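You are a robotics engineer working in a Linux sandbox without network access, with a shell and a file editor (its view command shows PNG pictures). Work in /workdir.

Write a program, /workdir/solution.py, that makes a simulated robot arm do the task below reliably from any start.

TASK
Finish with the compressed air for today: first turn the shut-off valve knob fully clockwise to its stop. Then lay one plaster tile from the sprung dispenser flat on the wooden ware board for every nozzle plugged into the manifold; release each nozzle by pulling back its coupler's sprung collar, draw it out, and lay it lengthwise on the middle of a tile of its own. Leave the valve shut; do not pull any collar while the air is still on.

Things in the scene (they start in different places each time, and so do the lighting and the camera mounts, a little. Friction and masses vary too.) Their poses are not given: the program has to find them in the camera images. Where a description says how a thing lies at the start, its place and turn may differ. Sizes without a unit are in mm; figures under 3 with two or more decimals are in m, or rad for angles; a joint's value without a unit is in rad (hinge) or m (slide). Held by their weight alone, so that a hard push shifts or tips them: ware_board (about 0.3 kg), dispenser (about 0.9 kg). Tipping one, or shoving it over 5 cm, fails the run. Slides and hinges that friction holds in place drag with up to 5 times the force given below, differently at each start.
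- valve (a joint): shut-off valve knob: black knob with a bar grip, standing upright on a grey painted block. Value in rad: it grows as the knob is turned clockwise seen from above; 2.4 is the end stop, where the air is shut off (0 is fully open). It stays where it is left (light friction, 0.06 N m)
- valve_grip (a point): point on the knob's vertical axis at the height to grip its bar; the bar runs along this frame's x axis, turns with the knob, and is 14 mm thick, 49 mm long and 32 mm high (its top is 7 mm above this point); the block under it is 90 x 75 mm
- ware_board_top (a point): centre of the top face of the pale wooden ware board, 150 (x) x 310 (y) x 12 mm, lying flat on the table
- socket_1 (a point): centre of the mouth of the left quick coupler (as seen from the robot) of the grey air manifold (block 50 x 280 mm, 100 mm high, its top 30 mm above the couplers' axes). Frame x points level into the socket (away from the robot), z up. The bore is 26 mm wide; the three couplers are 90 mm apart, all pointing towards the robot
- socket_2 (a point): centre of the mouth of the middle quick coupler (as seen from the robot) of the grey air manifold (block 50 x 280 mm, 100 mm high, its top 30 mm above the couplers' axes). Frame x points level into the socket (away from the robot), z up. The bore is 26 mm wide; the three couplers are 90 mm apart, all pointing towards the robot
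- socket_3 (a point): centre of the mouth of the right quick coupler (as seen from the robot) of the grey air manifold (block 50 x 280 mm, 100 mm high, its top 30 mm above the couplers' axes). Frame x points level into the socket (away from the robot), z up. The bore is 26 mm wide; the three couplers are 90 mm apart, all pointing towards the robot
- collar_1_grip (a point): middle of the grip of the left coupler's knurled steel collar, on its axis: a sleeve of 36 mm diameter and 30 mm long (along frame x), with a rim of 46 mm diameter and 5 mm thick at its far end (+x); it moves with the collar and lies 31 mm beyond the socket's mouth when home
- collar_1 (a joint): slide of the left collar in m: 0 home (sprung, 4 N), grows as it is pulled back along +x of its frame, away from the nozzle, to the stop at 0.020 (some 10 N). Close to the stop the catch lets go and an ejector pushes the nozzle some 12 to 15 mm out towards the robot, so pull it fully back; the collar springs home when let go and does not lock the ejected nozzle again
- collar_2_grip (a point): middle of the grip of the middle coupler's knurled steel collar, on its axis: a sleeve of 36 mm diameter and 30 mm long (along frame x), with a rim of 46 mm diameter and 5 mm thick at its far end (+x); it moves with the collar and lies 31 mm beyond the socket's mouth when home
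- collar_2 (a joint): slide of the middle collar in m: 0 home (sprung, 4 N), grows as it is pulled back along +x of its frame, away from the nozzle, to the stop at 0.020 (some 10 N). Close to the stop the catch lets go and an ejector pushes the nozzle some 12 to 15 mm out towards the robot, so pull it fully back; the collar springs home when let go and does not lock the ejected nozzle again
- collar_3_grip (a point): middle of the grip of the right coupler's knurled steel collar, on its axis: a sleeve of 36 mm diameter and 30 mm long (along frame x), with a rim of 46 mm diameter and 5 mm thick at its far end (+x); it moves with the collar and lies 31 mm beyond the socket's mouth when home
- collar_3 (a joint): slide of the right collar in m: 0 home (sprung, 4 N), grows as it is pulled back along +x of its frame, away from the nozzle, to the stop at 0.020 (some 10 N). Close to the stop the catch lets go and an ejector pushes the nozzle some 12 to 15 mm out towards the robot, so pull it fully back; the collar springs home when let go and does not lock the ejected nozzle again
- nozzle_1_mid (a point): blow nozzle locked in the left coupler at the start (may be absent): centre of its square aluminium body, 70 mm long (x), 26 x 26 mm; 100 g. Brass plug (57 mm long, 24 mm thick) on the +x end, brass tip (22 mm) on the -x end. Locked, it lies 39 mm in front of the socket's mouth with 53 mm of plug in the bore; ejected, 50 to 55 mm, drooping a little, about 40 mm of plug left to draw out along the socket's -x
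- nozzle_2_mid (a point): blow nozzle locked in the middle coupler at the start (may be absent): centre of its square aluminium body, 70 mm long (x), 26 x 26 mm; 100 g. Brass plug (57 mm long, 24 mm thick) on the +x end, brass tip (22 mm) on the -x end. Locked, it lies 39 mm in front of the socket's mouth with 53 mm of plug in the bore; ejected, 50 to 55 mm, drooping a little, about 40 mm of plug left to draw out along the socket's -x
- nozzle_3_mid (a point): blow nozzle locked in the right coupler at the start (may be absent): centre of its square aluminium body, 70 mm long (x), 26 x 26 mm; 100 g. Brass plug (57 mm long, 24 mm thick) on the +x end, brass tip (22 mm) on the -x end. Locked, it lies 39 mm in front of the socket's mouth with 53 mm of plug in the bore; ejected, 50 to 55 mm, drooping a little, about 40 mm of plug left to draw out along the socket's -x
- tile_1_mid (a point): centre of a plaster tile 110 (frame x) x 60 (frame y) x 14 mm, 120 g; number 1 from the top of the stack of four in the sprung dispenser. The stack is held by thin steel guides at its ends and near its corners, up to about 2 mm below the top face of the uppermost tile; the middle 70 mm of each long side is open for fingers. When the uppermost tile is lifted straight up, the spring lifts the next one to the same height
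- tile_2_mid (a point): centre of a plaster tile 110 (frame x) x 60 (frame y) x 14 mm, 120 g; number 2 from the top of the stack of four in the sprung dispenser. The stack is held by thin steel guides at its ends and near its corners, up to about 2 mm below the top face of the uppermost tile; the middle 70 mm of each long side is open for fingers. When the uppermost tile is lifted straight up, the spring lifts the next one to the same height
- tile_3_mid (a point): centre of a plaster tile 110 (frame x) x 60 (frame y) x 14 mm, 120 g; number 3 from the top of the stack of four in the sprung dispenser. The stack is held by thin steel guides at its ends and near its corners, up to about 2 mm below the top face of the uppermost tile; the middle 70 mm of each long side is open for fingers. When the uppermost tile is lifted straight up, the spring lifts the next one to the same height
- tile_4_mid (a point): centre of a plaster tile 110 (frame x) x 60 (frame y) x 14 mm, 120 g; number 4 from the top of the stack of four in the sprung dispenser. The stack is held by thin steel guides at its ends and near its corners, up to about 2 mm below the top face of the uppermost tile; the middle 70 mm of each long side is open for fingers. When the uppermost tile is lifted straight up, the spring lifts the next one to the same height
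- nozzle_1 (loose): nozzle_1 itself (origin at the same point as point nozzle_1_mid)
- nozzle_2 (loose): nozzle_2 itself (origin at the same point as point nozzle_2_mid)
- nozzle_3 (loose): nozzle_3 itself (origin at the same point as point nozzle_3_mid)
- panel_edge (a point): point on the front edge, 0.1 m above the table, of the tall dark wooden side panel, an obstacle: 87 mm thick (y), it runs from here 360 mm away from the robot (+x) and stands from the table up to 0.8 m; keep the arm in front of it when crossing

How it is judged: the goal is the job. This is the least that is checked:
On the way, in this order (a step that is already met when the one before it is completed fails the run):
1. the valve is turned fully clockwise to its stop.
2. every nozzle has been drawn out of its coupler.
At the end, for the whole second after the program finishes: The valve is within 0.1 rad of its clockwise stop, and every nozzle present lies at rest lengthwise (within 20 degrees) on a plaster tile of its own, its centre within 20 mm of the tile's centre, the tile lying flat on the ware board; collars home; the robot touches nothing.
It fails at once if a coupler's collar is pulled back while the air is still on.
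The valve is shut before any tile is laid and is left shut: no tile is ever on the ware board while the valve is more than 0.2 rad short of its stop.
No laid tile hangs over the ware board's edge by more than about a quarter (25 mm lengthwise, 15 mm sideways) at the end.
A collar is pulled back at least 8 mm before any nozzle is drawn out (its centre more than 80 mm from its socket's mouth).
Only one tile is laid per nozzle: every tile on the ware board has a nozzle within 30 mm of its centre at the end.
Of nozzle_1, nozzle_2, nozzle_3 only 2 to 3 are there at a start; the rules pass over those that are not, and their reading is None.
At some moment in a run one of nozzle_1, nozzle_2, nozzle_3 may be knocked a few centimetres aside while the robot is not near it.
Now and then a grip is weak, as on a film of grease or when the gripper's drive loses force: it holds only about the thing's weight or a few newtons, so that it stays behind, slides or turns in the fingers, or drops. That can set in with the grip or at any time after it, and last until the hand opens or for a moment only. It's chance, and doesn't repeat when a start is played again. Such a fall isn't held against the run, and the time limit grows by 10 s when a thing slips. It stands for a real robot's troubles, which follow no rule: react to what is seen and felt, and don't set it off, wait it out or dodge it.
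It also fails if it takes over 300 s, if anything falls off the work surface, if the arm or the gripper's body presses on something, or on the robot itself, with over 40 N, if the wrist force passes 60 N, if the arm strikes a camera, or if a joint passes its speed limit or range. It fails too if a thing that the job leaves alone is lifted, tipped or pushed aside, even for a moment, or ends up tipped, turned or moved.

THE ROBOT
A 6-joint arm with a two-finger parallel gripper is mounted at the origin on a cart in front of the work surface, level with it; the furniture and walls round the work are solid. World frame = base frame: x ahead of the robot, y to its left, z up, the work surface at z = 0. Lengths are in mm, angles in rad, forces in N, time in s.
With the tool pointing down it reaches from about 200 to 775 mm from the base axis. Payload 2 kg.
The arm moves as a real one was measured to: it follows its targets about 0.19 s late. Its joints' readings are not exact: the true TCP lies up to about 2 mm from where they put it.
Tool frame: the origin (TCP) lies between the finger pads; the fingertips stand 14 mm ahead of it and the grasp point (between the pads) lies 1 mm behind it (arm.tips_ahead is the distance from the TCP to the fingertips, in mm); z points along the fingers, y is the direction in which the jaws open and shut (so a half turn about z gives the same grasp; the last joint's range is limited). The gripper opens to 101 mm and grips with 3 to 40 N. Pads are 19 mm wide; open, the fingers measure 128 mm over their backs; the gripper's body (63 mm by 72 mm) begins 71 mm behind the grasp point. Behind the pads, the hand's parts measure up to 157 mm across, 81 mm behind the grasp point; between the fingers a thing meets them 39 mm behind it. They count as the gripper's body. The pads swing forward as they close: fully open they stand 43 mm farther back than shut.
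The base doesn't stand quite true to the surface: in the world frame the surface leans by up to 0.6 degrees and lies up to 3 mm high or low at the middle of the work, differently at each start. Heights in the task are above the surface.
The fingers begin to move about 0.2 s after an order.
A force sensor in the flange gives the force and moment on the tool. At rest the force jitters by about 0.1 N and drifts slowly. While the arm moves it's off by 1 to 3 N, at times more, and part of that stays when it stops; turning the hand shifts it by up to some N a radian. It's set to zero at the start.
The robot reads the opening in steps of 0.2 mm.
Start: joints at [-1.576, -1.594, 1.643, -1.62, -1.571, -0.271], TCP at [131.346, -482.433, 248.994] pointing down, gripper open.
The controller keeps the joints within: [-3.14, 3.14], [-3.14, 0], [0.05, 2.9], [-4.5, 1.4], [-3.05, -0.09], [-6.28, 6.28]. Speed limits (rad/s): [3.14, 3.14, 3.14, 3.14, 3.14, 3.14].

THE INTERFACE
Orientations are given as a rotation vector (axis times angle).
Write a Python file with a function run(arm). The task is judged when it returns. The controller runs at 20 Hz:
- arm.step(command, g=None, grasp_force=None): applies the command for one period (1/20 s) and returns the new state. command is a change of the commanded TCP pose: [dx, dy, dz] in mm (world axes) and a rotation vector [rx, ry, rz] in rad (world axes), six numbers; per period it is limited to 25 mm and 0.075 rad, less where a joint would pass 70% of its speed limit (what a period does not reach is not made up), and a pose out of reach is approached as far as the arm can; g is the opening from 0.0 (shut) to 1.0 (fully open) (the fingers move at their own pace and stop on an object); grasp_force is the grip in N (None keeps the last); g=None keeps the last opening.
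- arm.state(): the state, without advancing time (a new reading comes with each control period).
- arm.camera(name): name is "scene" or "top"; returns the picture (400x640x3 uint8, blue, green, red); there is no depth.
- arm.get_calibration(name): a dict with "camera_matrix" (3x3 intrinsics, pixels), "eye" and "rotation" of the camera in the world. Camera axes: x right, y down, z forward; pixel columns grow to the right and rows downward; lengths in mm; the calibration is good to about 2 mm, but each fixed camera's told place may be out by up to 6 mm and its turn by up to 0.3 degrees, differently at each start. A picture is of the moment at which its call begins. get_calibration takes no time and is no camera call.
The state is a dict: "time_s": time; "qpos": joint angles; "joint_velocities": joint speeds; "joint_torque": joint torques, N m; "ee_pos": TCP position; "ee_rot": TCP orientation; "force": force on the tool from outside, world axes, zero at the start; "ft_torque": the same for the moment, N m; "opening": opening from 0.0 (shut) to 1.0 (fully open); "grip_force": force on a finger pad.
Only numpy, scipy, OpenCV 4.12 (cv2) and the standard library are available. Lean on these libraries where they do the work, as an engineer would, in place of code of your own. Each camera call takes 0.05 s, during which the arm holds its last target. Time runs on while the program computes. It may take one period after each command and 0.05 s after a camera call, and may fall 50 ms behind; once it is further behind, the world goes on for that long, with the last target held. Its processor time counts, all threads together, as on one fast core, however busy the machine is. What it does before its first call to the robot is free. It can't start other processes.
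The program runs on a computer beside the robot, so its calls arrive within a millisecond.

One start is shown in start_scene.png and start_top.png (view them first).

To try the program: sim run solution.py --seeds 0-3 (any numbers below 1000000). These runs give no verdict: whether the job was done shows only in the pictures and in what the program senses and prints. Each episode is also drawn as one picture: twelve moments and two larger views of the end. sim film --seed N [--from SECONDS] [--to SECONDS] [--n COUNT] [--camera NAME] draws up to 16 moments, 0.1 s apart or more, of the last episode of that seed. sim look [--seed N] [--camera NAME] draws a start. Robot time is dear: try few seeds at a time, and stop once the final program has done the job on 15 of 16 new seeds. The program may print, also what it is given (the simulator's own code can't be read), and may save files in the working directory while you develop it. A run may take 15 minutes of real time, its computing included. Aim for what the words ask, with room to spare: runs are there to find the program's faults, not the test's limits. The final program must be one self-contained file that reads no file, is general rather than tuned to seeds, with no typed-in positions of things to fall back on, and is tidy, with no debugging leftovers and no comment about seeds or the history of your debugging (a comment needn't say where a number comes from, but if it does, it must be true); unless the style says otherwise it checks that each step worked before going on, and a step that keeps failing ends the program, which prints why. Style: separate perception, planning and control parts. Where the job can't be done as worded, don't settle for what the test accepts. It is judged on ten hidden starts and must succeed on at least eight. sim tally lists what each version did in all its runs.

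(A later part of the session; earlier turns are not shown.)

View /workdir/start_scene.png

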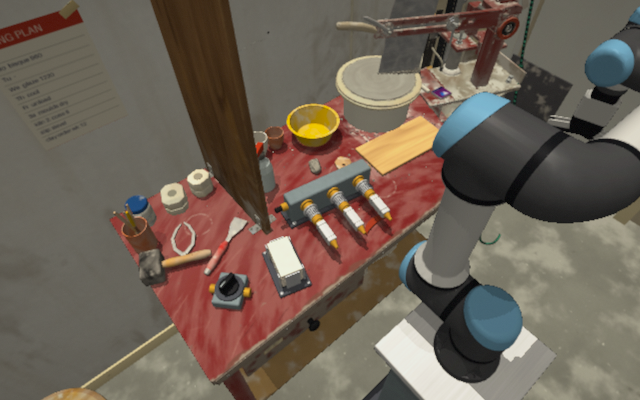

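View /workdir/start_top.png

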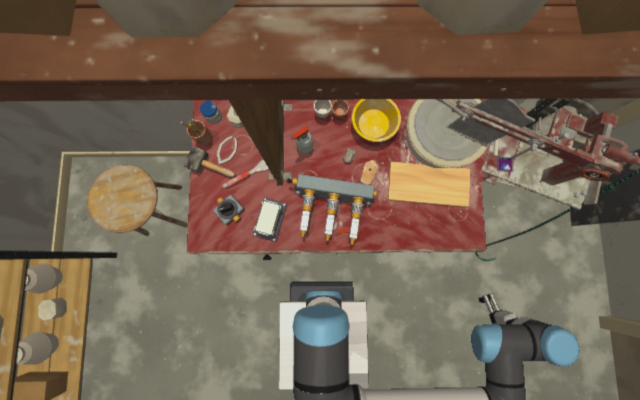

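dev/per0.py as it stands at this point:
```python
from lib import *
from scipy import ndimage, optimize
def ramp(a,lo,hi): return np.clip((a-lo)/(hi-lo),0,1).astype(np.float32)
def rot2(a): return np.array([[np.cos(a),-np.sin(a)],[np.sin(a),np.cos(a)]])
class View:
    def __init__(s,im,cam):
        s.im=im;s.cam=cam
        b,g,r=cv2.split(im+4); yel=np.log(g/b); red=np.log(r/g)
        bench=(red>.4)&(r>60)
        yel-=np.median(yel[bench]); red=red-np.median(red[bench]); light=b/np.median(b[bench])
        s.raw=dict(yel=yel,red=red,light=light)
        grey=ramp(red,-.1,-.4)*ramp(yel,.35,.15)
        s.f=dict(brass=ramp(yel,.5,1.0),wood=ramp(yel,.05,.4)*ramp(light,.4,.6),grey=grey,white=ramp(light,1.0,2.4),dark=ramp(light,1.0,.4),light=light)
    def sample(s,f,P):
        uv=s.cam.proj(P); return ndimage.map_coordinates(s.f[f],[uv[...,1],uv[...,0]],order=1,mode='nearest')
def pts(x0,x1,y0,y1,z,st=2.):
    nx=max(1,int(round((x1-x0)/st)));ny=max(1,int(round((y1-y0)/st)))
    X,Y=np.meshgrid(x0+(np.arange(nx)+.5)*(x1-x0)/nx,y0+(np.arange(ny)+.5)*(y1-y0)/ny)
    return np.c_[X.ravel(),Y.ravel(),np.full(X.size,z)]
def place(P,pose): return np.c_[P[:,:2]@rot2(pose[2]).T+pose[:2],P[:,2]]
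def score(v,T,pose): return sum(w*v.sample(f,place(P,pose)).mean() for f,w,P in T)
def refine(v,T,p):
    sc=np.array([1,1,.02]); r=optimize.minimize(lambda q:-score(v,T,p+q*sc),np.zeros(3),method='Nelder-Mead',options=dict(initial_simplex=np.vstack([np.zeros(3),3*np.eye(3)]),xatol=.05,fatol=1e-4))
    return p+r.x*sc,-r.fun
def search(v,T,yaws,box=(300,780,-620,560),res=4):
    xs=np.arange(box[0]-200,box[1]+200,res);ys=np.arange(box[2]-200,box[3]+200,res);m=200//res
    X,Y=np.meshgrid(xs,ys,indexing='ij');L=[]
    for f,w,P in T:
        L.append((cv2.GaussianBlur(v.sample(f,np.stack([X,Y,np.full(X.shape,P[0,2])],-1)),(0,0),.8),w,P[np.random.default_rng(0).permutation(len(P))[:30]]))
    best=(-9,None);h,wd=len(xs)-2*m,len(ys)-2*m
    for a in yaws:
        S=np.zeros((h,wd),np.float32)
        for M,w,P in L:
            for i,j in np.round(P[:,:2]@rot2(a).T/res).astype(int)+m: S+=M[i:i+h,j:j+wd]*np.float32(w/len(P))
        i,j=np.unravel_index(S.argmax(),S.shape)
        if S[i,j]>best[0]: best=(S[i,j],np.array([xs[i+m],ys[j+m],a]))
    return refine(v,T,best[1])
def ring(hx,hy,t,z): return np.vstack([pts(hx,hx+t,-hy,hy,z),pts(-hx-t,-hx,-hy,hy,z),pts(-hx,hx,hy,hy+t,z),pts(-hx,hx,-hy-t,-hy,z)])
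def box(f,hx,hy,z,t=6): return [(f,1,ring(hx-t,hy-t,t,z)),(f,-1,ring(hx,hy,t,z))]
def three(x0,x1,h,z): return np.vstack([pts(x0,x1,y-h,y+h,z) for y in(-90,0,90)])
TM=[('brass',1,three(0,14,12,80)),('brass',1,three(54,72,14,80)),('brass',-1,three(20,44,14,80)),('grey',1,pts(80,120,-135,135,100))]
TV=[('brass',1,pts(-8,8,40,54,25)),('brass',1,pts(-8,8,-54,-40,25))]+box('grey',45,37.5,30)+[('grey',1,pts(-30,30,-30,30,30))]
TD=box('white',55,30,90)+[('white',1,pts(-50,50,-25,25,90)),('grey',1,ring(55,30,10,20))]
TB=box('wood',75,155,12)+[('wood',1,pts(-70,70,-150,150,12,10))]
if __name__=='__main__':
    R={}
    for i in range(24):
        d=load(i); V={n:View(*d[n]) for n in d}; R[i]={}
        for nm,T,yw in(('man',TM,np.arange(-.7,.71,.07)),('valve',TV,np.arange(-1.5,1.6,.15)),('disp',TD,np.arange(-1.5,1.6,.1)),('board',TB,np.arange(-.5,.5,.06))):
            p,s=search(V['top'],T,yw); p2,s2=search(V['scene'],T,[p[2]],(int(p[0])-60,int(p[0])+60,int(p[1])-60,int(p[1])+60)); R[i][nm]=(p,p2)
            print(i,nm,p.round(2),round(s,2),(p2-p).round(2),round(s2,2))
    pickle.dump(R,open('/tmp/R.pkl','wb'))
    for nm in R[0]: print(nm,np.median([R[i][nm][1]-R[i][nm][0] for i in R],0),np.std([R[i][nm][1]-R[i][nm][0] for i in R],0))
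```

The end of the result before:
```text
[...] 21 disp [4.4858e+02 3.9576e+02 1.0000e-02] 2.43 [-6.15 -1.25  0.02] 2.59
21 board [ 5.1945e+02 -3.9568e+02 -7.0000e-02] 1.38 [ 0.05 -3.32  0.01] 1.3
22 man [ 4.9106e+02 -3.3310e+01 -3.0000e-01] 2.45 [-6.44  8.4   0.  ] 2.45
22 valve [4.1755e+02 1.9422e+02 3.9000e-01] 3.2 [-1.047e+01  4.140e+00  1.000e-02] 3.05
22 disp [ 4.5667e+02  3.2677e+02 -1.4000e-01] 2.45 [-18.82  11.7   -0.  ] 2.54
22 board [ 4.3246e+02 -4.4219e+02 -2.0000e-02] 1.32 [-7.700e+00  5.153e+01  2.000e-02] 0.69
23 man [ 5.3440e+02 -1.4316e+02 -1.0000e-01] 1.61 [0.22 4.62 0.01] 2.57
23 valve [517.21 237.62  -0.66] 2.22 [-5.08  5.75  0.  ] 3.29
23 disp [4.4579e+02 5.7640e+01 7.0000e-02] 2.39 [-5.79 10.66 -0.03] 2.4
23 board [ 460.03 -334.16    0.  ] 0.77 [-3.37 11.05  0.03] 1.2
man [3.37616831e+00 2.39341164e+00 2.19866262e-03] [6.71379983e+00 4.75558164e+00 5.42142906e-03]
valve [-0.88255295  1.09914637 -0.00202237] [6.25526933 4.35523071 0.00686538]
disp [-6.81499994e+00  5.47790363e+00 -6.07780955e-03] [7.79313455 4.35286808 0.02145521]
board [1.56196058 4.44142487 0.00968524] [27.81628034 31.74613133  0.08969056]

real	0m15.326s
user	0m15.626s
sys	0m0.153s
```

```bash
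cd /workdir/dev; python3 - <<'E'
import re
s=open('per0.py').read()
s=s.replace("bench=(red>.4)&(r>60)","m=np.zeros(b.shape,np.uint8); cv2.fillConvexPoly(m,np.int32(cam.proj([[350,-500,0],[350,450,0],[650,450,0],[650,-500,0]])),1); bench=(red>.4)&(m>0)")
s=s.replace("print(i,nm,p.round(2)","(s<dict(man=2.2,valve=2.8,disp=2.2,board=1.3)[nm]) and print(i,nm,p.round(2)")
open('per0.py','w').write(s)
E
python3 per0.py; python3 - <<'E'
from per0 import *
R=pickle.load(open('/tmp/R.pkl','rb'))
def avg(nm,n,z,hx,hy,res,cx=0):
    A=[]
    for i in range(24):
        d=load(i); im,cam=d[n]; p=R[i][nm][n=='scene']
        X,Y=np.meshgrid(cx+np.arange(hx,-hx,-res),np.arange(hy,-hy,-res),indexing='ij')
        uv=cam.proj(place(np.c_[X.ravel(),Y.ravel(),np.full(X.size,z)],p)).reshape(X.shape+(2,)).astype(np.float32)
        A.append(cv2.remap(im,uv[...,0],uv[...,1],cv2.INTER_CUBIC))
    a=np.uint8(np.clip(np.median(A,0)*1.1,0,255))
    for t in np.arange(-200,201,20):
        r=int((cx+hx-t)/res); c=int((hy-t)/res)
        cv2.line(a,(0,r),(25,r),(255,255,0)); cv2.putText(a,str(t),(26,r+4),0,.4,(255,255,0)); cv2.line(a,(c,0),(c,15),(255,255,0)); cv2.putText(a,str(t),(c-10,28),0,.4,(255,255,0))
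    return a
a=np.hstack([avg('man','top',80,140,180,.35,10),avg('man','scene',80,140,180,.35,10)])
b=np.hstack([avg('valve','top',30,90,90,.35),avg('valve','scene',30,90,90,.35),avg('disp','top',90,90,90,.35),avg('disp','scene',90,90,90,.35)])
w=min(a.shape[1],b.shape[1]); cv2.imwrite('/tmp/a.png',np.vstack([a[:,:w],b[:,:w]]))
E
```

View /tmp/a.png

```text
0 man [ 4.8902e+02 -6.4550e+01  2.1000e-01] 2.09 [-8.79  1.93 -0.  ] 2.26
0 valve [4.0108e+02 3.7971e+02 3.5000e-01] 2.73 [-8.59 -2.7   0.  ] 2.9
1 man [ 5.2062e+02 -5.1490e+01 -3.0000e-02] 2.05 [ 7.1 -0.3  0. ] 2.66
1 valve [ 4.3457e+02  3.3513e+02 -3.0000e-01] 2.65 [ 4.41 -4.15  0.01] 3.45
3 man [ 4.9785e+02 -9.5720e+01 -1.1000e-01] 1.98 [4.04 8.95 0.01] 2.61
3 valve [ 4.7922e+02  3.1546e+02 -1.1000e-01] 2.64 [ 0.03  6.61 -0.01] 3.43
6 man [ 5.1827e+02 -2.3230e+01 -2.1000e-01] 1.74 [ 9.52  3.64 -0.  ] 2.3
6 valve [ 5.0948e+02  1.4350e+02 -1.0000e-01] 2.33 [ 5.68  2.98 -0.  ] 3.1
6 board [ 4.4361e+02 -3.3694e+02 -1.1000e-01] 1.3 [6.13 7.23 0.01] 1.27
10 man [ 4.8423e+02 -8.2110e+01  1.9000e-01] 2.16 [2.12 2.26 0.  ] 2.69
10 valve [ 4.6123e+02  4.3478e+02 -6.0000e-02] 2.65 [1.52 0.37 0.  ] 3.49
12 man [ 5.2894e+02 -8.2450e+01 -2.1000e-01] 2.03 [ 4.96 -6.59  0.01] 1.96
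12 valve [ 4.5962e+02  4.2609e+02 -1.6000e-01] 2.67 [-3.17 -5.09  0.  ] 3.44
13 man [ 5.3324e+02 -9.8320e+01 -1.6000e-01] 1.82 [-3.18 -0.35  0.  ] 2.64
13 valve [ 4.9438e+02  2.8668e+02 -4.0000e-01] 2.52 [-7.23 -1.89  0.  ] 3.45
15 man [ 5.1581e+02 -7.4130e+01 -1.0000e-01] 1.93 [-4.71  2.22 -0.01] 2.65
15 valve [ 4.8010e+02  1.5985e+02 -6.0000e-02] 2.7 [-5.11 -2.78 -0.01] 3.37
17 man [ 5.2873e+02 -4.9380e+01 -4.0000e-02] 1.96 [1.32e+01 2.83e+00 1.00e-02] 2.71
17 valve [ 4.4200e+02  1.8234e+02 -2.1000e-01] 2.68 [ 8.69  0.92 -0.01] 3.46
19 man [ 4.8179e+02 -6.0510e+01 -1.8000e-01] 2.07 [-5.12 -1.9   0.01] 2.71
19 valve [ 5.1056e+02  2.0776e+02 -1.4000e-01] 2.69 [-9.49 -3.84 -0.  ] 3.45
20 man [ 5.0741e+02 -1.1611e+02  1.3000e-01] 1.9 [ 4.09  2.69 -0.  ] 2.51
20 valve [3.9566e+02 1.3101e+02 2.0000e-01] 2.45 [0.95 1.41 0.  ] 2.89
21 man [ 4.6609e+02 -3.5770e+01 -8.0000e-02] 1.93 [ 2.79 -5.86  0.01] 2.75
21 valve [ 4.2651e+02  1.5503e+02 -6.0000e-02] 2.62 [-1.81 -7.9  -0.01] 3.32
man [3.11268878 2.35472454 0.00381933] [6.75446013e+00 4.72041958e+00 5.08424561e-03]
valve [-8.87652916e-01  6.80714779e-01 -4.44829409e-04] [5.5170593  3.97397705 0.00800935]
disp [-5.84934101  6.35565783 -0.00752658] [6.60222189 4.40266786 0.01554811]
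board [0.37619273 6.03285258 0.00975554] [6.95734488e+00 1.27502915e+01 7.34319416e-03]
```

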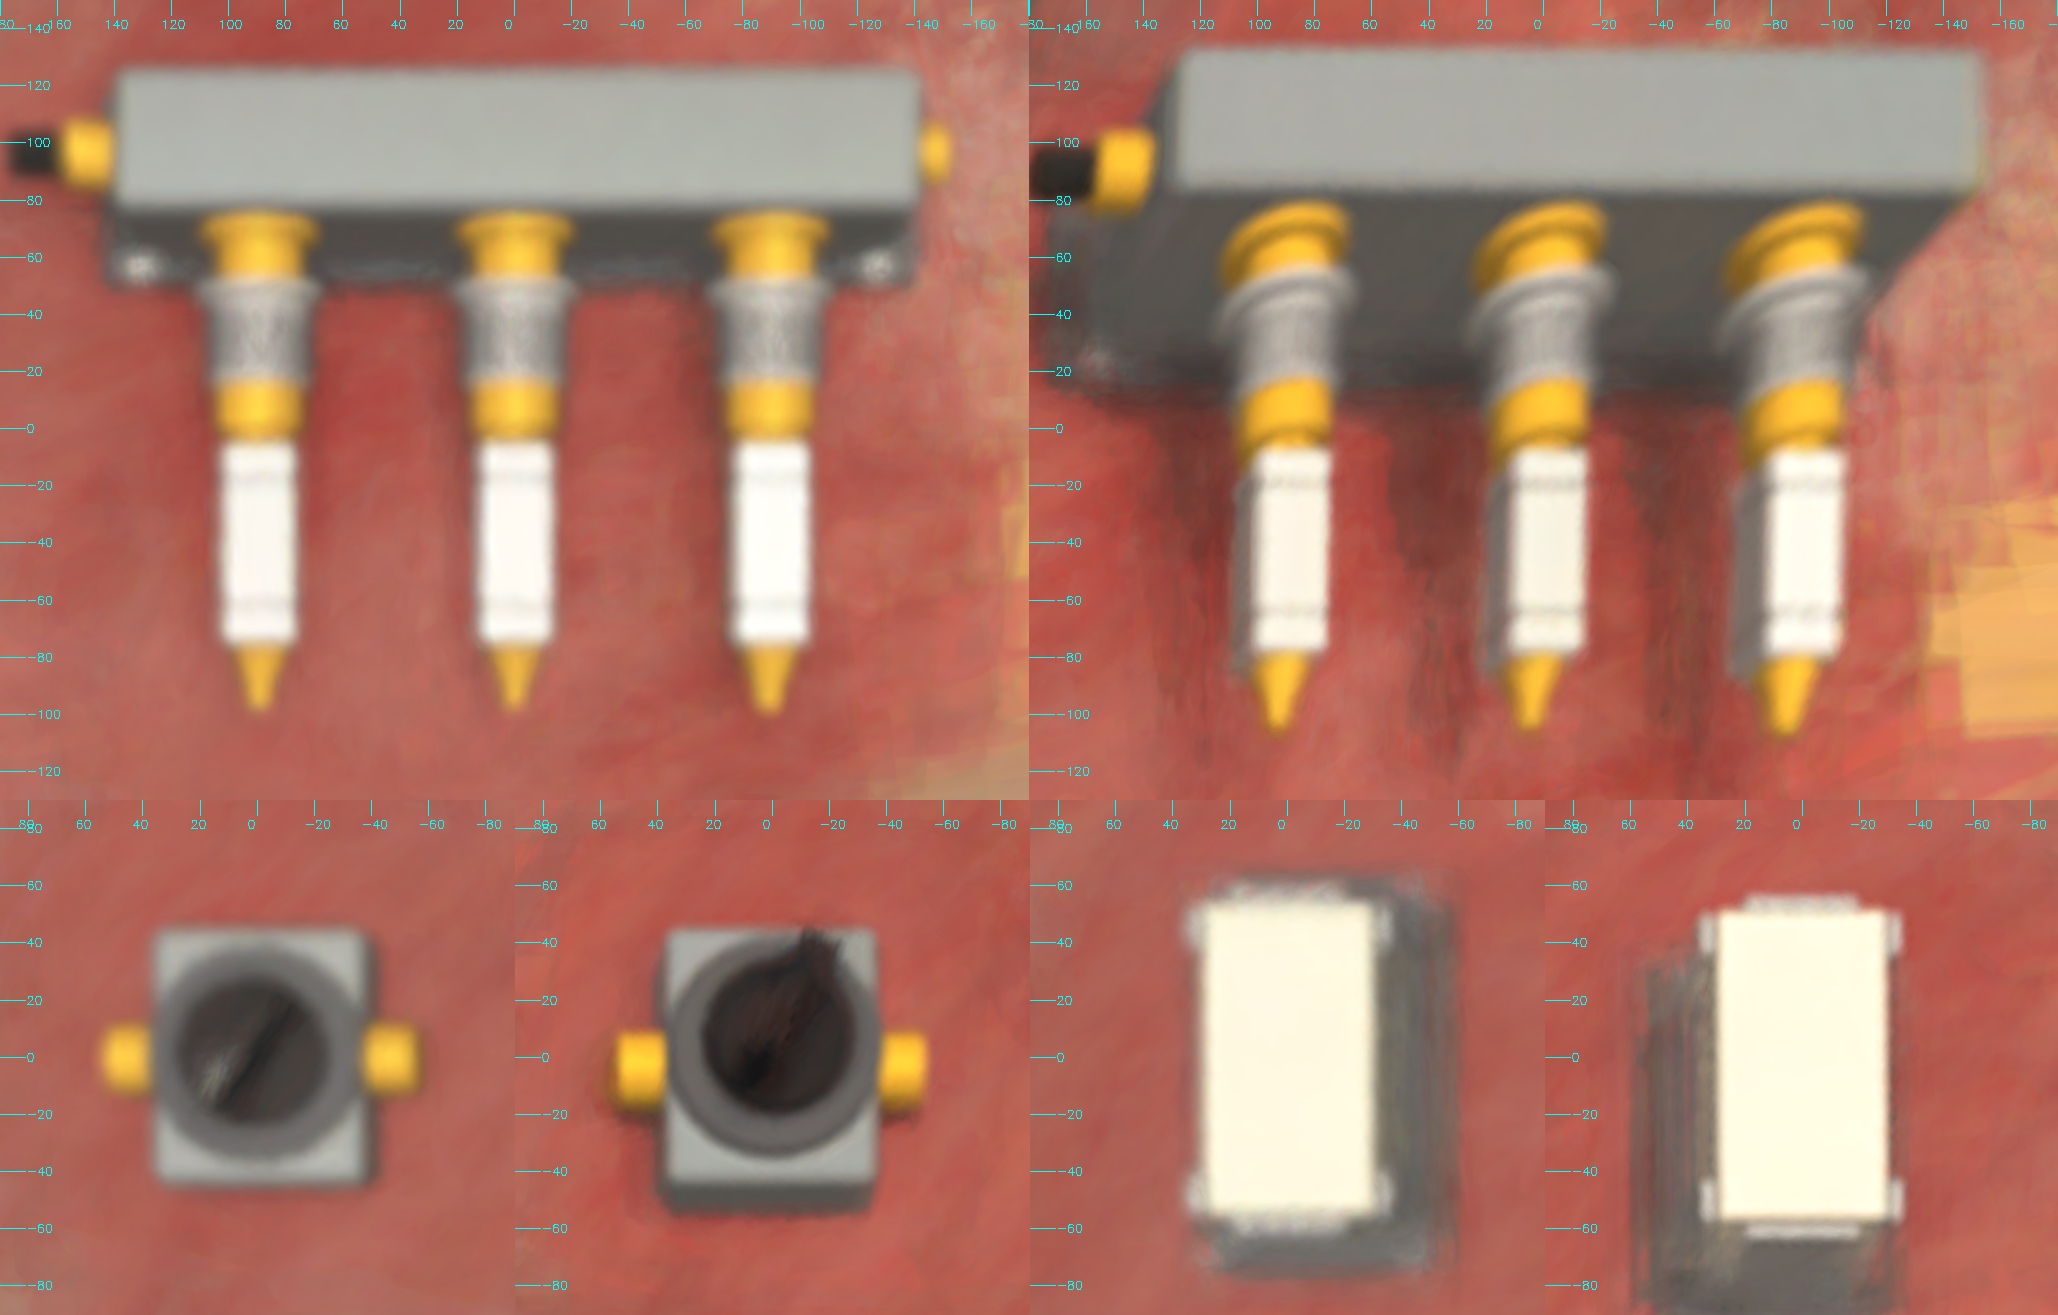

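```bash
cd /workdir/dev; cat > exp1.py <<'E'
import numpy as np, pickle
from scipy.spatial.transform import Rotation as Rot
def run(arm):
    log=[]; s=arm.state(); R=Rot.from_rotvec(s['ee_rot']).as_matrix()
    c=np.r_[s['ee_pos'],np.arctan2(R[1,0],R[0,0])]
    tag=['']
    def step(d=np.zeros(4),g=None,f=None):
        s=arm.step([*d[:3],0,0,d[3]],g,f); c[:]+=d; log.append((tag[0],c.copy(),s)); return s
    def wait(n,**k):
        for _ in range(n): s=step(**k)
        return s
    def move(t,v=300):
        d=np.array(t,float)-c; T=max(np.linalg.norm(d[:3])/v*1.6,abs(d[3])/.7,.4); n=int(T*20)
        u=np.linspace(0,1,n+1); u=u*u*(3-2*u)
        for k in np.diff(u): step(d*k)
    def touch(zmin,v=10,thr=3):
        wait(8); f0=np.mean([step()['force'] for _ in range(4)],0)
        while c[2]>zmin:
            s=step(np.array([0,0,-v/20,0]))
            if s['force'][2]-f0[2]>thr: break
        print(tag[0],'op',round(s['opening']*101,1),'z',s['ee_pos'].round(2),'cmd',c.round(2),'f',(s['force']-f0).round(1),end=' ')
        s=wait(8); print('-> z',s['ee_pos'][2].round(2),(s['force']-f0).round(1))
        return s
    move([400,-170,150,0]); tag[0]='close'; wait(40,g=0,f=10); move([400,-170,28,0])
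    tag[0]='t0'; touch(-60,6); z0=c[2]
    for g in(.15,.3,.45,.6,.75,.9,1):
        tag[0]='up'; move(c+[0,0,4,0]); wait(20,g=g); tag[0]='t%g'%g; touch(-60,6)
    tag[0]='mv';move([400,-170,170,0]); wait(30,g=0)
    for nm,p,z in(('nozzle',(484,40),115),('tile',(437,168),110),('valve',(436,333),115)):
        tag[0]='mv'; move([*p,150,0]); move([*p,z,0]); tag[0]=nm; touch(50,6,2); move([*p,150,0])
    pickle.dump(log,open('/workdir/dev/exp1.pkl','wb'))
E
cd ..; sim run dev/exp1.py --seeds 1
```

```text
seed 1: ran (59.0 s)
  peaks (forces smoothed over 0.04 s; joint_speed as a share of its limit): {'wrist_N': 40.06, 'joint_speed': 0.27}
  printed:
    t0 op 0.0 z [ 400.02 -170.02   15.02] cmd [ 400.  -170.    13.9    0. ] f [-0.9  0.5  4. ] -> z 14.77 [-11.9   7.9  31.6]
    t0.15 op 15.2 z [ 400.03 -170.04   13.95] cmd [ 400.  -170.    12.8    0. ] f [-2.7  2.2  9.6] -> z 13.74 [-13.    9.3  35.1]
    t0.3 op 30.4 z [ 399.98 -169.98   11.9 ] cmd [ 400.  -170.    10.8    0. ] f [-1.7  1.5  5.3] -> z 11.67 [-12.3   9.5  32.2]
    t0.45 op 45.5 z [ 400.06 -170.05    8.52] cmd [ 400.  -170.     7.3    0. ] f [-3.4  3.4 11.6] -> z 8.27 [-13.6  10.5  36.8]
    t0.6 op 60.7 z [ 400.02 -170.01    3.73] cmd [ 400.  -170.     2.6    0. ] f [-1.1  1.3  4.8] -> z 3.39 [-11.6   9.8  30.5]
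    t0.75 op 75.9 z [ 400.04 -169.96   -3.35] cmd [ 400.  -170.    -4.5    0. ] f [-1.5  2.2  6.1] -> z -3.73 [-11.6  10.3  30.8]
    t0.9 op 90.8 z [ 400.09 -170.14   -3.17] cmd [ 400.  -170.    -4.4    0. ] f [-0.9  0.8  4.6] -> z -3.72 [-2.1  2.9 13.1]
    t1 op 101.1 z [ 400.01 -170.    -16.11] cmd [ 400.  -170.   -17.2    0. ] f [-0.5  0.4  3.6] -> z -16.46 [-2.   3.1 15. ]
    nozzle op 0.0 z [484.    40.03  94.21] cmd [484.   40.   93.1   0. ] f [-0.8  0.4  2.1] -> z 93.6 [-4.5  1.1 10. ]
    tile op 0.0 z [437.01 168.    87.45] cmd [437.  168.   86.3   0. ] f [-1.4 -0.1  3.9] -> z 86.96 [-4.8 -0.8 14. ]
    valve op 0.0 z [436.   333.01  88.5 ] cmd [436.  333.   87.4   0. ] f [-1.  -0.1  4.5] -> z 88.31 [-6.1 -2.5 15.9]
seed 1 drawn, picture: /workdir/pics/film_27_1.png
1 run
```

View /workdir/pics/film_27_1.png

```bash
cd /workdir/dev; python3 - <<'E'
import pickle,numpy as np
np.set_printoptions(suppress=True,linewidth=200,precision=2)
L=pickle.load(open('exp1.pkl','rb'))
def show(i): t,c,s=L[i]; print(i,t,round(s['time_s'],2),c[2].round(2),s['ee_pos'],s['force'],s['ft_torque'],round(s['opening']*101,1),round(s['grip_force'],1))
for i in range(0,95,3): show(i)
for tag in('t0','tile','valve','nozzle'):
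    I=[i for i,l in enumerate(L) if l[0]==tag]; k=[i for i in I if L[i][2]['force'][2]>5][0]
    for i in range(k-8,k+22): show(i)
    print()
E
```

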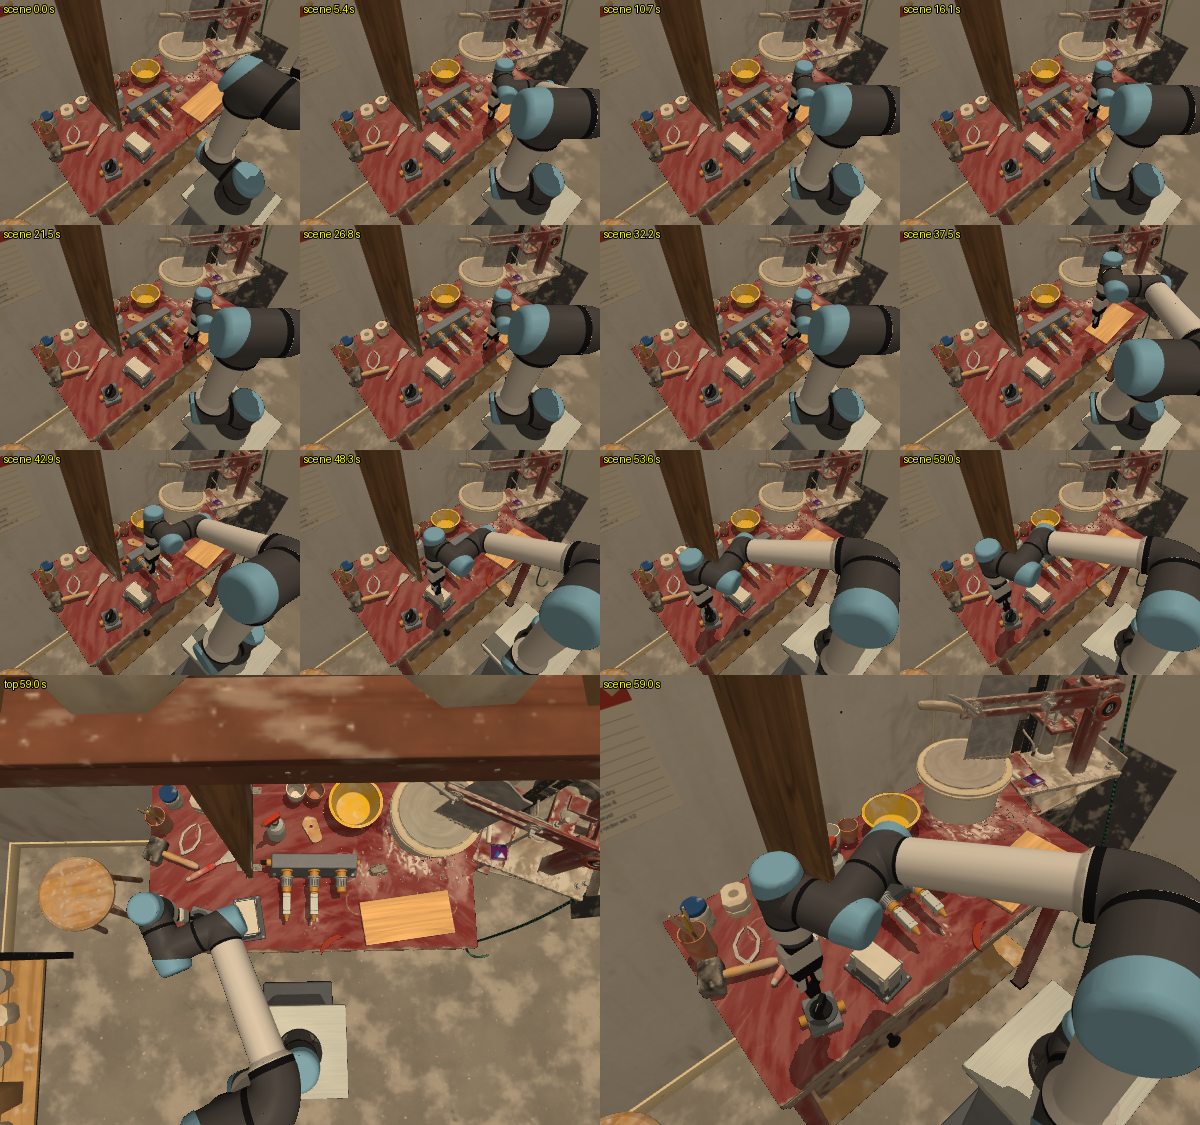

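```text
0  0.05 248.85 [ 131.35 -482.42  249.01] [-0.03 -0.02  0.13] [-0.  0.  0.] 101.1 0.0
3  0.2 246.78 [ 132.21 -481.46  248.69] [-0.24 -0.3  -0.02] [-0.04  0.03  0.  ] 101.1 0.0
6  0.35 242.55 [ 137.08 -475.79  246.81] [-0.39 -0.26  0.49] [-0.05  0.04  0.  ] 101.1 0.0
9  0.5 236.5 [ 147.44 -463.95  243.1 ] [-0.26  0.29  0.65] [-0.04  0.04 -0.  ] 101.1 0.0
12  0.65 228.98 [ 162.82 -446.3   237.57] [ 0.17  0.24 -0.48] [-0.03  0.03  0.01] 101.1 0.0
15  0.8 220.35 [ 182.39 -423.85  230.45] [ 0.19 -0.07  0.22] [-0.02  0.02  0.  ] 101.1 0.0
18  0.95 210.95 [ 205.21 -397.67  222.14] [0.81 0.88 0.08] [-0.02  0.02  0.02] 101.1 0.0
21  1.1 201.14 [ 230.26 -368.85  213.  ] [ 0.15  1.26 -0.06] [-0.    0.01  0.03] 101.1 0.0
24  1.25 191.28 [ 256.57 -338.47  203.31] [1.28 1.78 0.31] [-0.   -0.    0.03] 101.1 0.0
27  1.4 181.71 [ 283.12 -307.66  193.47] [ 1.98  2.56 -0.24] [ 0.02 -0.02  0.04] 101.1 0.0
30  1.55 172.78 [ 309.03 -277.48  183.88] [1.49 3.44 0.19] [ 0.03 -0.02  0.05] 101.1 0.0
33  1.7 164.85 [ 333.31 -249.06  174.86] [ 0.94  3.03 -0.3 ] [ 0.04 -0.03  0.05] 101.1 0.0
36  1.85 158.27 [ 355.08 -223.52  166.86] [2.   4.36 1.44] [ 0.05 -0.03  0.06] 101.1 0.0
39  2.0 153.39 [ 373.34 -201.86  159.97] [ 1.61  4.49 -0.21] [ 0.06 -0.04  0.07] 101.1 0.0
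42  2.15 150.57 [ 387.22 -185.35  154.82] [ 1.59  5.49 -0.34] [ 0.07 -0.05  0.08] 101.1 0.0
45 close 2.3 150.0 [ 395.76 -175.09  151.59] [ 1.91  5.24 -0.02] [ 0.07 -0.06  0.08] 101.1 0.0
48 close 2.45 150.0 [ 398.97 -171.18  150.35] [1.28 4.83 0.08] [ 0.04 -0.03  0.08] 101.1 0.0
51 close 2.6 150.0 [ 399.81 -170.24  150.1 ] [ 1.06  4.79 -0.2 ] [ 0.02 -0.    0.09] 90.3 0.0
54 close 2.75 150.0 [ 399.96 -170.04  150.03] [ 1.17  4.73 -0.05] [ 0.02 -0.    0.08] 72.1 0.0
57 close 2.9 150.0 [ 399.98 -169.98  150.  ] [ 1.01  4.79 -0.22] [ 0.02 -0.    0.08] 47.6 0.0
60 close 3.05 150.0 [ 400.   -170.    150.01] [ 1.02  4.81 -0.15] [ 0.02 -0.    0.09] 25.9 0.0
63 close 3.2 150.0 [ 400.   -169.98  149.98] [ 1.09  4.95 -0.07] [ 0.02 -0.01  0.08] 7.0 0.0
66 close 3.35 150.0 [ 400.01 -170.    149.99] [0.99 4.57 0.07] [ 0.02 -0.    0.08] -0.0 0.0
69 close 3.5 150.0 [ 400.   -170.01  150.02] [ 1.02  4.96 -0.09] [ 0.02 -0.    0.08] -0.0 0.0
72 close 3.65 150.0 [ 400.   -170.01  150.01] [ 0.91  4.83 -0.09] [ 0.02 -0.    0.08] -0.0 0.0
75 close 3.8 150.0 [ 399.99 -169.97  149.99] [ 1.09  4.82 -0.1 ] [ 0.02 -0.    0.08] -0.0 0.0
78 close 3.95 150.0 [ 399.98 -170.    149.99] [ 1.07  4.76 -0.03] [ 0.02 -0.01  0.08] -0.0 0.0
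81 close 4.1 150.0 [ 399.98 -170.    149.98] [ 0.87  4.82 -0.23] [ 0.02 -0.01  0.09] -0.0 0.0
84 close 4.25 150.0 [ 400.   -169.99  150.02] [ 0.96  4.8  -0.14] [ 0.02 -0.    0.08] -0.0 0.0
87 close 4.4 133.51 [ 400.12 -170.07  148.69] [0.97 4.88 1.09] [0.03 0.   0.08] -0.0 0.0
90 close 4.55 96.02 [ 400.45 -170.35  133.84] [2.22 5.2  1.81] [ 0.03 -0.01  0.1 ] -0.0 0.0
93 close 4.7 55.54 [ 400.8  -170.64  101.77] [1.92 4.11 0.04] [ 0.02 -0.01  0.08] -0.0 0.0
149 t0 7.5 16.0 [ 400.02 -169.96   17.1 ] [1.18 4.95 0.64] [ 0.02 -0.02  0.09] -0.0 0.0
150 t0 7.55 15.7 [ 399.98 -169.99   16.78] [1.19 4.78 0.43] [ 0.02 -0.02  0.08] -0.0 0.0
151 t0 7.6 15.4 [ 399.99 -169.99   16.49] [1.33 4.98 0.45] [ 0.02 -0.01  0.08] -0.0 0.0
152 t0 7.65 15.1 [ 400.02 -170.01   16.21] [1.41 4.72 0.42] [ 0.02 -0.02  0.08] -0.0 0.0
153 t0 7.7 14.8 [ 400.01 -170.     15.91] [1.5  4.73 0.48] [ 0.02 -0.01  0.08] -0.0 0.0
154 t0 7.75 14.5 [ 400.03 -170.01   15.63] [1.44 4.57 0.76] [ 0.01 -0.01  0.09] -0.0 0.0
155 t0 7.8 14.2 [ 400.01 -170.01   15.3 ] [1.34 4.84 0.91] [ 0.01 -0.01  0.08] -0.0 0.0
156 t0 7.85 13.9 [ 400.02 -170.02   15.02] [0.51 5.46 4.54] [0.13 0.3  0.08] 0.0 2.1
157 t0 7.9 13.9 [ 400.03 -170.07   14.9 ] [-3.8   8.49 16.  ] [1.22 1.81 0.08] 0.0 7.7
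158 t0 7.95 13.9 [ 400.05 -170.07   14.82] [-6.43 10.29 22.79] [1.84 2.72 0.08] 0.0 11.1
159 t0 8.0 13.9 [ 400.03 -170.13   14.78] [-8.11 11.51 26.97] [2.21 3.28 0.08] 0.0 13.1
160 t0 8.05 13.9 [ 400.05 -170.15   14.8 ] [-9.14 12.24 29.17] [2.44 3.62 0.08] 0.0 14.3
161 t0 8.1 13.9 [ 400.05 -170.17   14.77] [-9.75 12.42 30.67] [2.57 3.82 0.08] 0.0 15.0
162 t0 8.15 13.9 [ 400.05 -170.12   14.75] [-10.13  12.75  31.5 ] [2.65 3.95 0.09] 0.0 15.4
163 t0 8.2 13.9 [ 400.08 -170.17   14.78] [-10.22  12.96  31.8 ] [2.7  4.02 0.09] 0.0 15.6
164 t0 8.25 13.9 [ 400.05 -170.15   14.77] [-10.44  12.83  32.12] [2.73 4.06 0.09] 0.0 15.7
165 up 8.3 14.07 [ 400.08 -170.15   14.77] [-10.49  12.92  32.36] [2.75 4.08 0.09] 0.0 15.8
166 up 8.35 14.52 [ 400.09 -170.19   14.82] [-10.04  12.6   30.93] [2.63 3.92 0.08] 0.0 15.1
167 up 8.4 15.17 [ 400.06 -170.14   14.81] [-8.1  11.48 25.93] [2.23 3.32 0.08] 0.0 12.6
168 up 8.45 15.9 [ 400.01 -170.08   14.87] [-4.98  9.49 16.53] [1.52 2.25 0.07] 0.0 8.0
169 up 8.5 16.63 [ 400.01 -169.99   15.02] [-0.44  6.42  4.8 ] [0.52 0.74 0.07] 0.0 2.1
170 up 8.55 17.27 [ 400.   -169.96   15.23] [1.49 5.02 0.49] [ 0.02 -0.02  0.08] -0.0 0.0
171 up 8.6 17.73 [ 399.98 -169.97   15.71] [1.27 5.17 0.16] [ 0.02 -0.01  0.09] -0.0 0.0
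172 up 8.65 17.9 [ 400.   -169.97   16.24] [1.31 4.94 0.17] [ 0.02 -0.01  0.09] -0.0 0.0
173 up 8.7 17.9 [ 400.01 -169.99   16.78] [1.27 4.89 0.12] [ 0.02 -0.01  0.08] -0.0 0.0
174 up 8.75 17.9 [ 400.02 -170.     17.2 ] [1.49 4.92 0.18] [ 0.02 -0.    0.08] -0.0 0.0
175 up 8.8 17.9 [ 400.   -170.03   17.46] [ 1.27  4.98 -0.08] [ 0.02 -0.01  0.09] -0.0 0.0
176 up 8.85 17.9 [ 400.01 -169.98   17.63] [1.41 5.   0.06] [ 0.02 -0.02  0.09] -0.0 0.0
177 up 8.9 17.9 [ 400.03 -170.02   17.76] [1.32 5.01 0.28] [ 0.03 -0.    0.09] 5.1 0.0
178 up 8.95 17.9 [ 400.03 -169.98   17.81] [1.31 5.   0.1 ] [ 0.02 -0.    0.09] 11.4 0.0

985 tile 49.3 88.4 [437.01 167.99  89.5 ] [1.51 4.64 0.73] [ 0.01 -0.02  0.08] -0.0 0.0
986 tile 49.35 88.1 [437.01 168.01  89.2 ] [1.43 4.68 0.54] [ 0.02 -0.02  0.08] -0.0 0.0
987 tile 49.4 87.8 [436.98 167.99  88.89] [1.67 4.67 0.41] [ 0.02 -0.03  0.08] -0.0 0.0
988 tile 49.45 87.5 [437.  168.   88.6] [1.33 4.55 1.06] [-0.    0.04  0.08] -0.0 0.3
989 tile 49.5 87.2 [437.02 168.    88.28] [1.5  4.68 0.59] [ 0.01 -0.02  0.08] -0.0 0.0
990 tile 49.55 86.9 [437.01 168.01  88.02] [1.49 4.71 0.8 ] [ 0.02 -0.02  0.09] -0.0 0.0
991 tile 49.6 86.6 [436.99 168.03  87.69] [1.39 4.86 0.55] [ 0.01 -0.02  0.09] -0.0 0.0
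992 tile 49.65 86.3 [437.01 168.    87.45] [0.11 4.72 4.37] [-0.04  0.41  0.07] 0.0 1.9
993 tile 49.7 86.3 [437.06 168.02  87.27] [-1.32  4.16  8.04] [-0.1   0.96  0.08] 0.0 3.7
994 tile 49.75 86.3 [437.1  168.01  87.14] [-2.42  4.06 10.96] [-0.16  1.38  0.07] 0.0 5.1
995 tile 49.8 86.3 [437.13 168.01  87.07] [-3.32  4.18 12.82] [-0.18  1.66  0.07] 0.0 6.0
996 tile 49.85 86.3 [437.16 168.07  87.01] [-2.99  4.12 13.31] [-0.17  1.52  0.06] 0.0 6.3
997 tile 49.9 86.3 [437.22 168.06  87.01] [-3.12  4.04 13.89] [-0.16  1.55  0.07] 0.0 6.5
998 tile 49.95 86.3 [437.29 168.05  87.02] [-3.16  4.05 14.15] [-0.16  1.59  0.07] 0.0 6.7
999 tile 50.0 86.3 [437.25 168.07  86.98] [-3.15  4.17 14.34] [-0.17  1.61  0.07] 0.0 6.7
1000 tile 50.05 86.3 [437.25 168.04  86.96] [-3.3   4.   14.41] [-0.17  1.61  0.07] 0.0 6.8
1001 tile 50.1 89.04 [437.26 168.06  86.99] [-3.05  4.16 14.26] [-0.17  1.58  0.06] 0.0 6.8
1002 tile 50.15 96.25 [437.2  168.05  87.25] [-1.08  4.23  8.46] [-0.1   0.91  0.07] 0.0 4.0
1003 tile 50.2 106.46 [436.95 168.03  88.32] [ 1.27  4.49 -0.7 ] [ 0.02 -0.01  0.08] 0.0 0.0
1004 tile 50.25 118.15 [436.78 167.98  91.49] [ 1.85  5.24 -1.13] [ 0.02 -0.    0.09] -0.0 0.0
1005 tile 50.3 129.84 [436.83 167.99  97.19] [ 1.07  4.58 -1.49] [ 0.01 -0.01  0.08] -0.0 0.0
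1006 tile 50.35 140.05 [437.   167.99 104.94] [ 1.5   4.73 -1.  ] [ 0.02 -0.01  0.09] -0.0 0.0
1007 tile 50.4 147.26 [437.26 168.03 114.05] [1.42 4.58 0.57] [ 0.02 -0.01  0.08] -0.0 0.0
1008 tile 50.45 150.0 [437.48 168.06 123.41] [1.07 4.82 0.29] [ 0.02 -0.01  0.09] -0.0 0.0
1009 mv 50.5 150.0 [437.64 168.05 131.87] [1.57 4.11 1.16] [ 0.   -0.02  0.08] -0.0 0.0
1010 mv 50.55 150.0 [437.69 168.27 138.43] [1.77 4.17 1.18] [-0.04 -0.02  0.09] -0.0 0.0
1011 mv 50.6 150.0 [437.57 169.19 142.84] [1.97 3.77 0.53] [-0.08 -0.01  0.08] -0.0 0.0
1012 mv 50.65 150.0 [437.42 171.49 145.65] [1.57 3.92 0.66] [-0.11 -0.    0.08] -0.0 0.0
1013 mv 50.7 150.0 [437.33 175.55 147.35] [1.42 3.73 0.39] [-0.12 -0.01  0.08] -0.0 0.0
1014 mv 50.75 150.0 [437.3  181.61 148.44] [1.28 3.24 0.09] [-0.13 -0.01  0.07] -0.0 0.0

1130 valve 56.55 89.5 [435.99 333.    90.6 ] [1.54 4.7  0.41] [ 0.01 -0.02  0.09] -0.0 0.0
1131 valve 56.6 89.2 [435.99 333.01  90.29] [1.51 4.48 0.43] [ 0.02 -0.02  0.08] -0.0 0.0
1132 valve 56.65 88.9 [436.   333.01  90.02] [1.66 4.81 0.35] [ 0.02 -0.02  0.08] -0.0 0.0
1133 valve 56.7 88.6 [435.98 333.03  89.69] [1.49 4.88 0.39] [ 0.02 -0.02  0.08] -0.0 0.0
1134 valve 56.75 88.3 [436.   333.02  89.39] [1.65 4.85 0.6 ] [ 0.01 -0.02  0.08] -0.0 0.0
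1135 valve 56.8 88.0 [436.   332.99  89.08] [1.47 4.98 0.4 ] [ 0.02 -0.02  0.09] -0.0 0.0
1136 valve 56.85 87.7 [436.01 333.    88.79] [1.17 4.96 0.51] [ 0.02 -0.02  0.08] -0.0 0.0
1137 valve 56.9 87.4 [436.   333.01  88.5 ] [0.37 4.67 4.95] [-0.07  0.35  0.09] 0.0 2.2
1138 valve 56.95 87.4 [436.06 333.06  88.43] [-1.58  3.78  9.2 ] [-0.38  0.99  0.08] 0.0 4.2
1139 valve 57.0 87.4 [436.1  333.12  88.39] [-2.88  3.04 12.  ] [-0.59  1.42  0.08] 0.0 5.7
1140 valve 57.05 87.4 [436.11 333.15  88.36] [-3.61  2.56 13.72] [-0.71  1.68  0.09] 0.0 6.6
1141 valve 57.1 87.4 [436.14 333.13  88.34] [-4.27  2.72 14.84] [-0.79  1.84  0.08] 0.0 7.1
1142 valve 57.15 87.4 [436.14 333.16  88.35] [-4.4   2.41 15.46] [-0.84  1.93  0.08] 0.0 7.4
1143 valve 57.2 87.4 [436.16 333.16  88.35] [-4.53  2.38 15.83] [-0.87  1.99  0.08] 0.0 7.6
1144 valve 57.25 87.4 [436.12 333.13  88.28] [-4.72  2.34 16.16] [-0.88  2.02  0.08] 0.0 7.7
1145 valve 57.3 87.4 [436.12 333.14  88.31] [-4.73  2.27 16.33] [-0.9   2.04  0.09] 0.0 7.8
1146 valve 57.35 90.09 [436.17 333.15  88.35] [-4.77  2.34 15.9 ] [-0.89  2.01  0.08] 0.0 7.8
1147 valve 57.4 97.18 [436.08 333.11  88.52] [-1.88  3.31  6.85] [-0.52  1.05  0.08] 0.0 3.2
1148 valve 57.45 107.21 [435.87 333.    89.41] [ 1.04  4.76 -0.53] [ 0.02 -0.03  0.08] 0.0 0.0
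1149 valve 57.5 118.7 [435.79 332.92  92.51] [ 1.03  4.9  -0.83] [ 0.02 -0.01  0.09] -0.0 0.0
1150 valve 57.55 130.19 [435.78 332.92  98.01] [ 1.39  5.09 -1.31] [ 0.01 -0.01  0.09] -0.0 0.0
1151 valve 57.6 140.22 [435.97 333.02 105.71] [ 1.18  4.69 -0.99] [ 0.01 -0.01  0.08] -0.0 0.0
1152 valve 57.65 147.31 [436.15 333.09 114.58] [ 1.31  4.8  -0.55] [ 0.02 -0.01  0.08] -0.0 0.0
1153 valve 57.7 150.0 [436.38 333.15 123.89] [1.07 5.08 0.08] [ 0.03 -0.02  0.09] -0.0 0.0
Traceback (most recent call last):
  File "<stdin>", line 8, in <module>
  File "<stdin>", line 4, in show
IndexError: list index out of range
```

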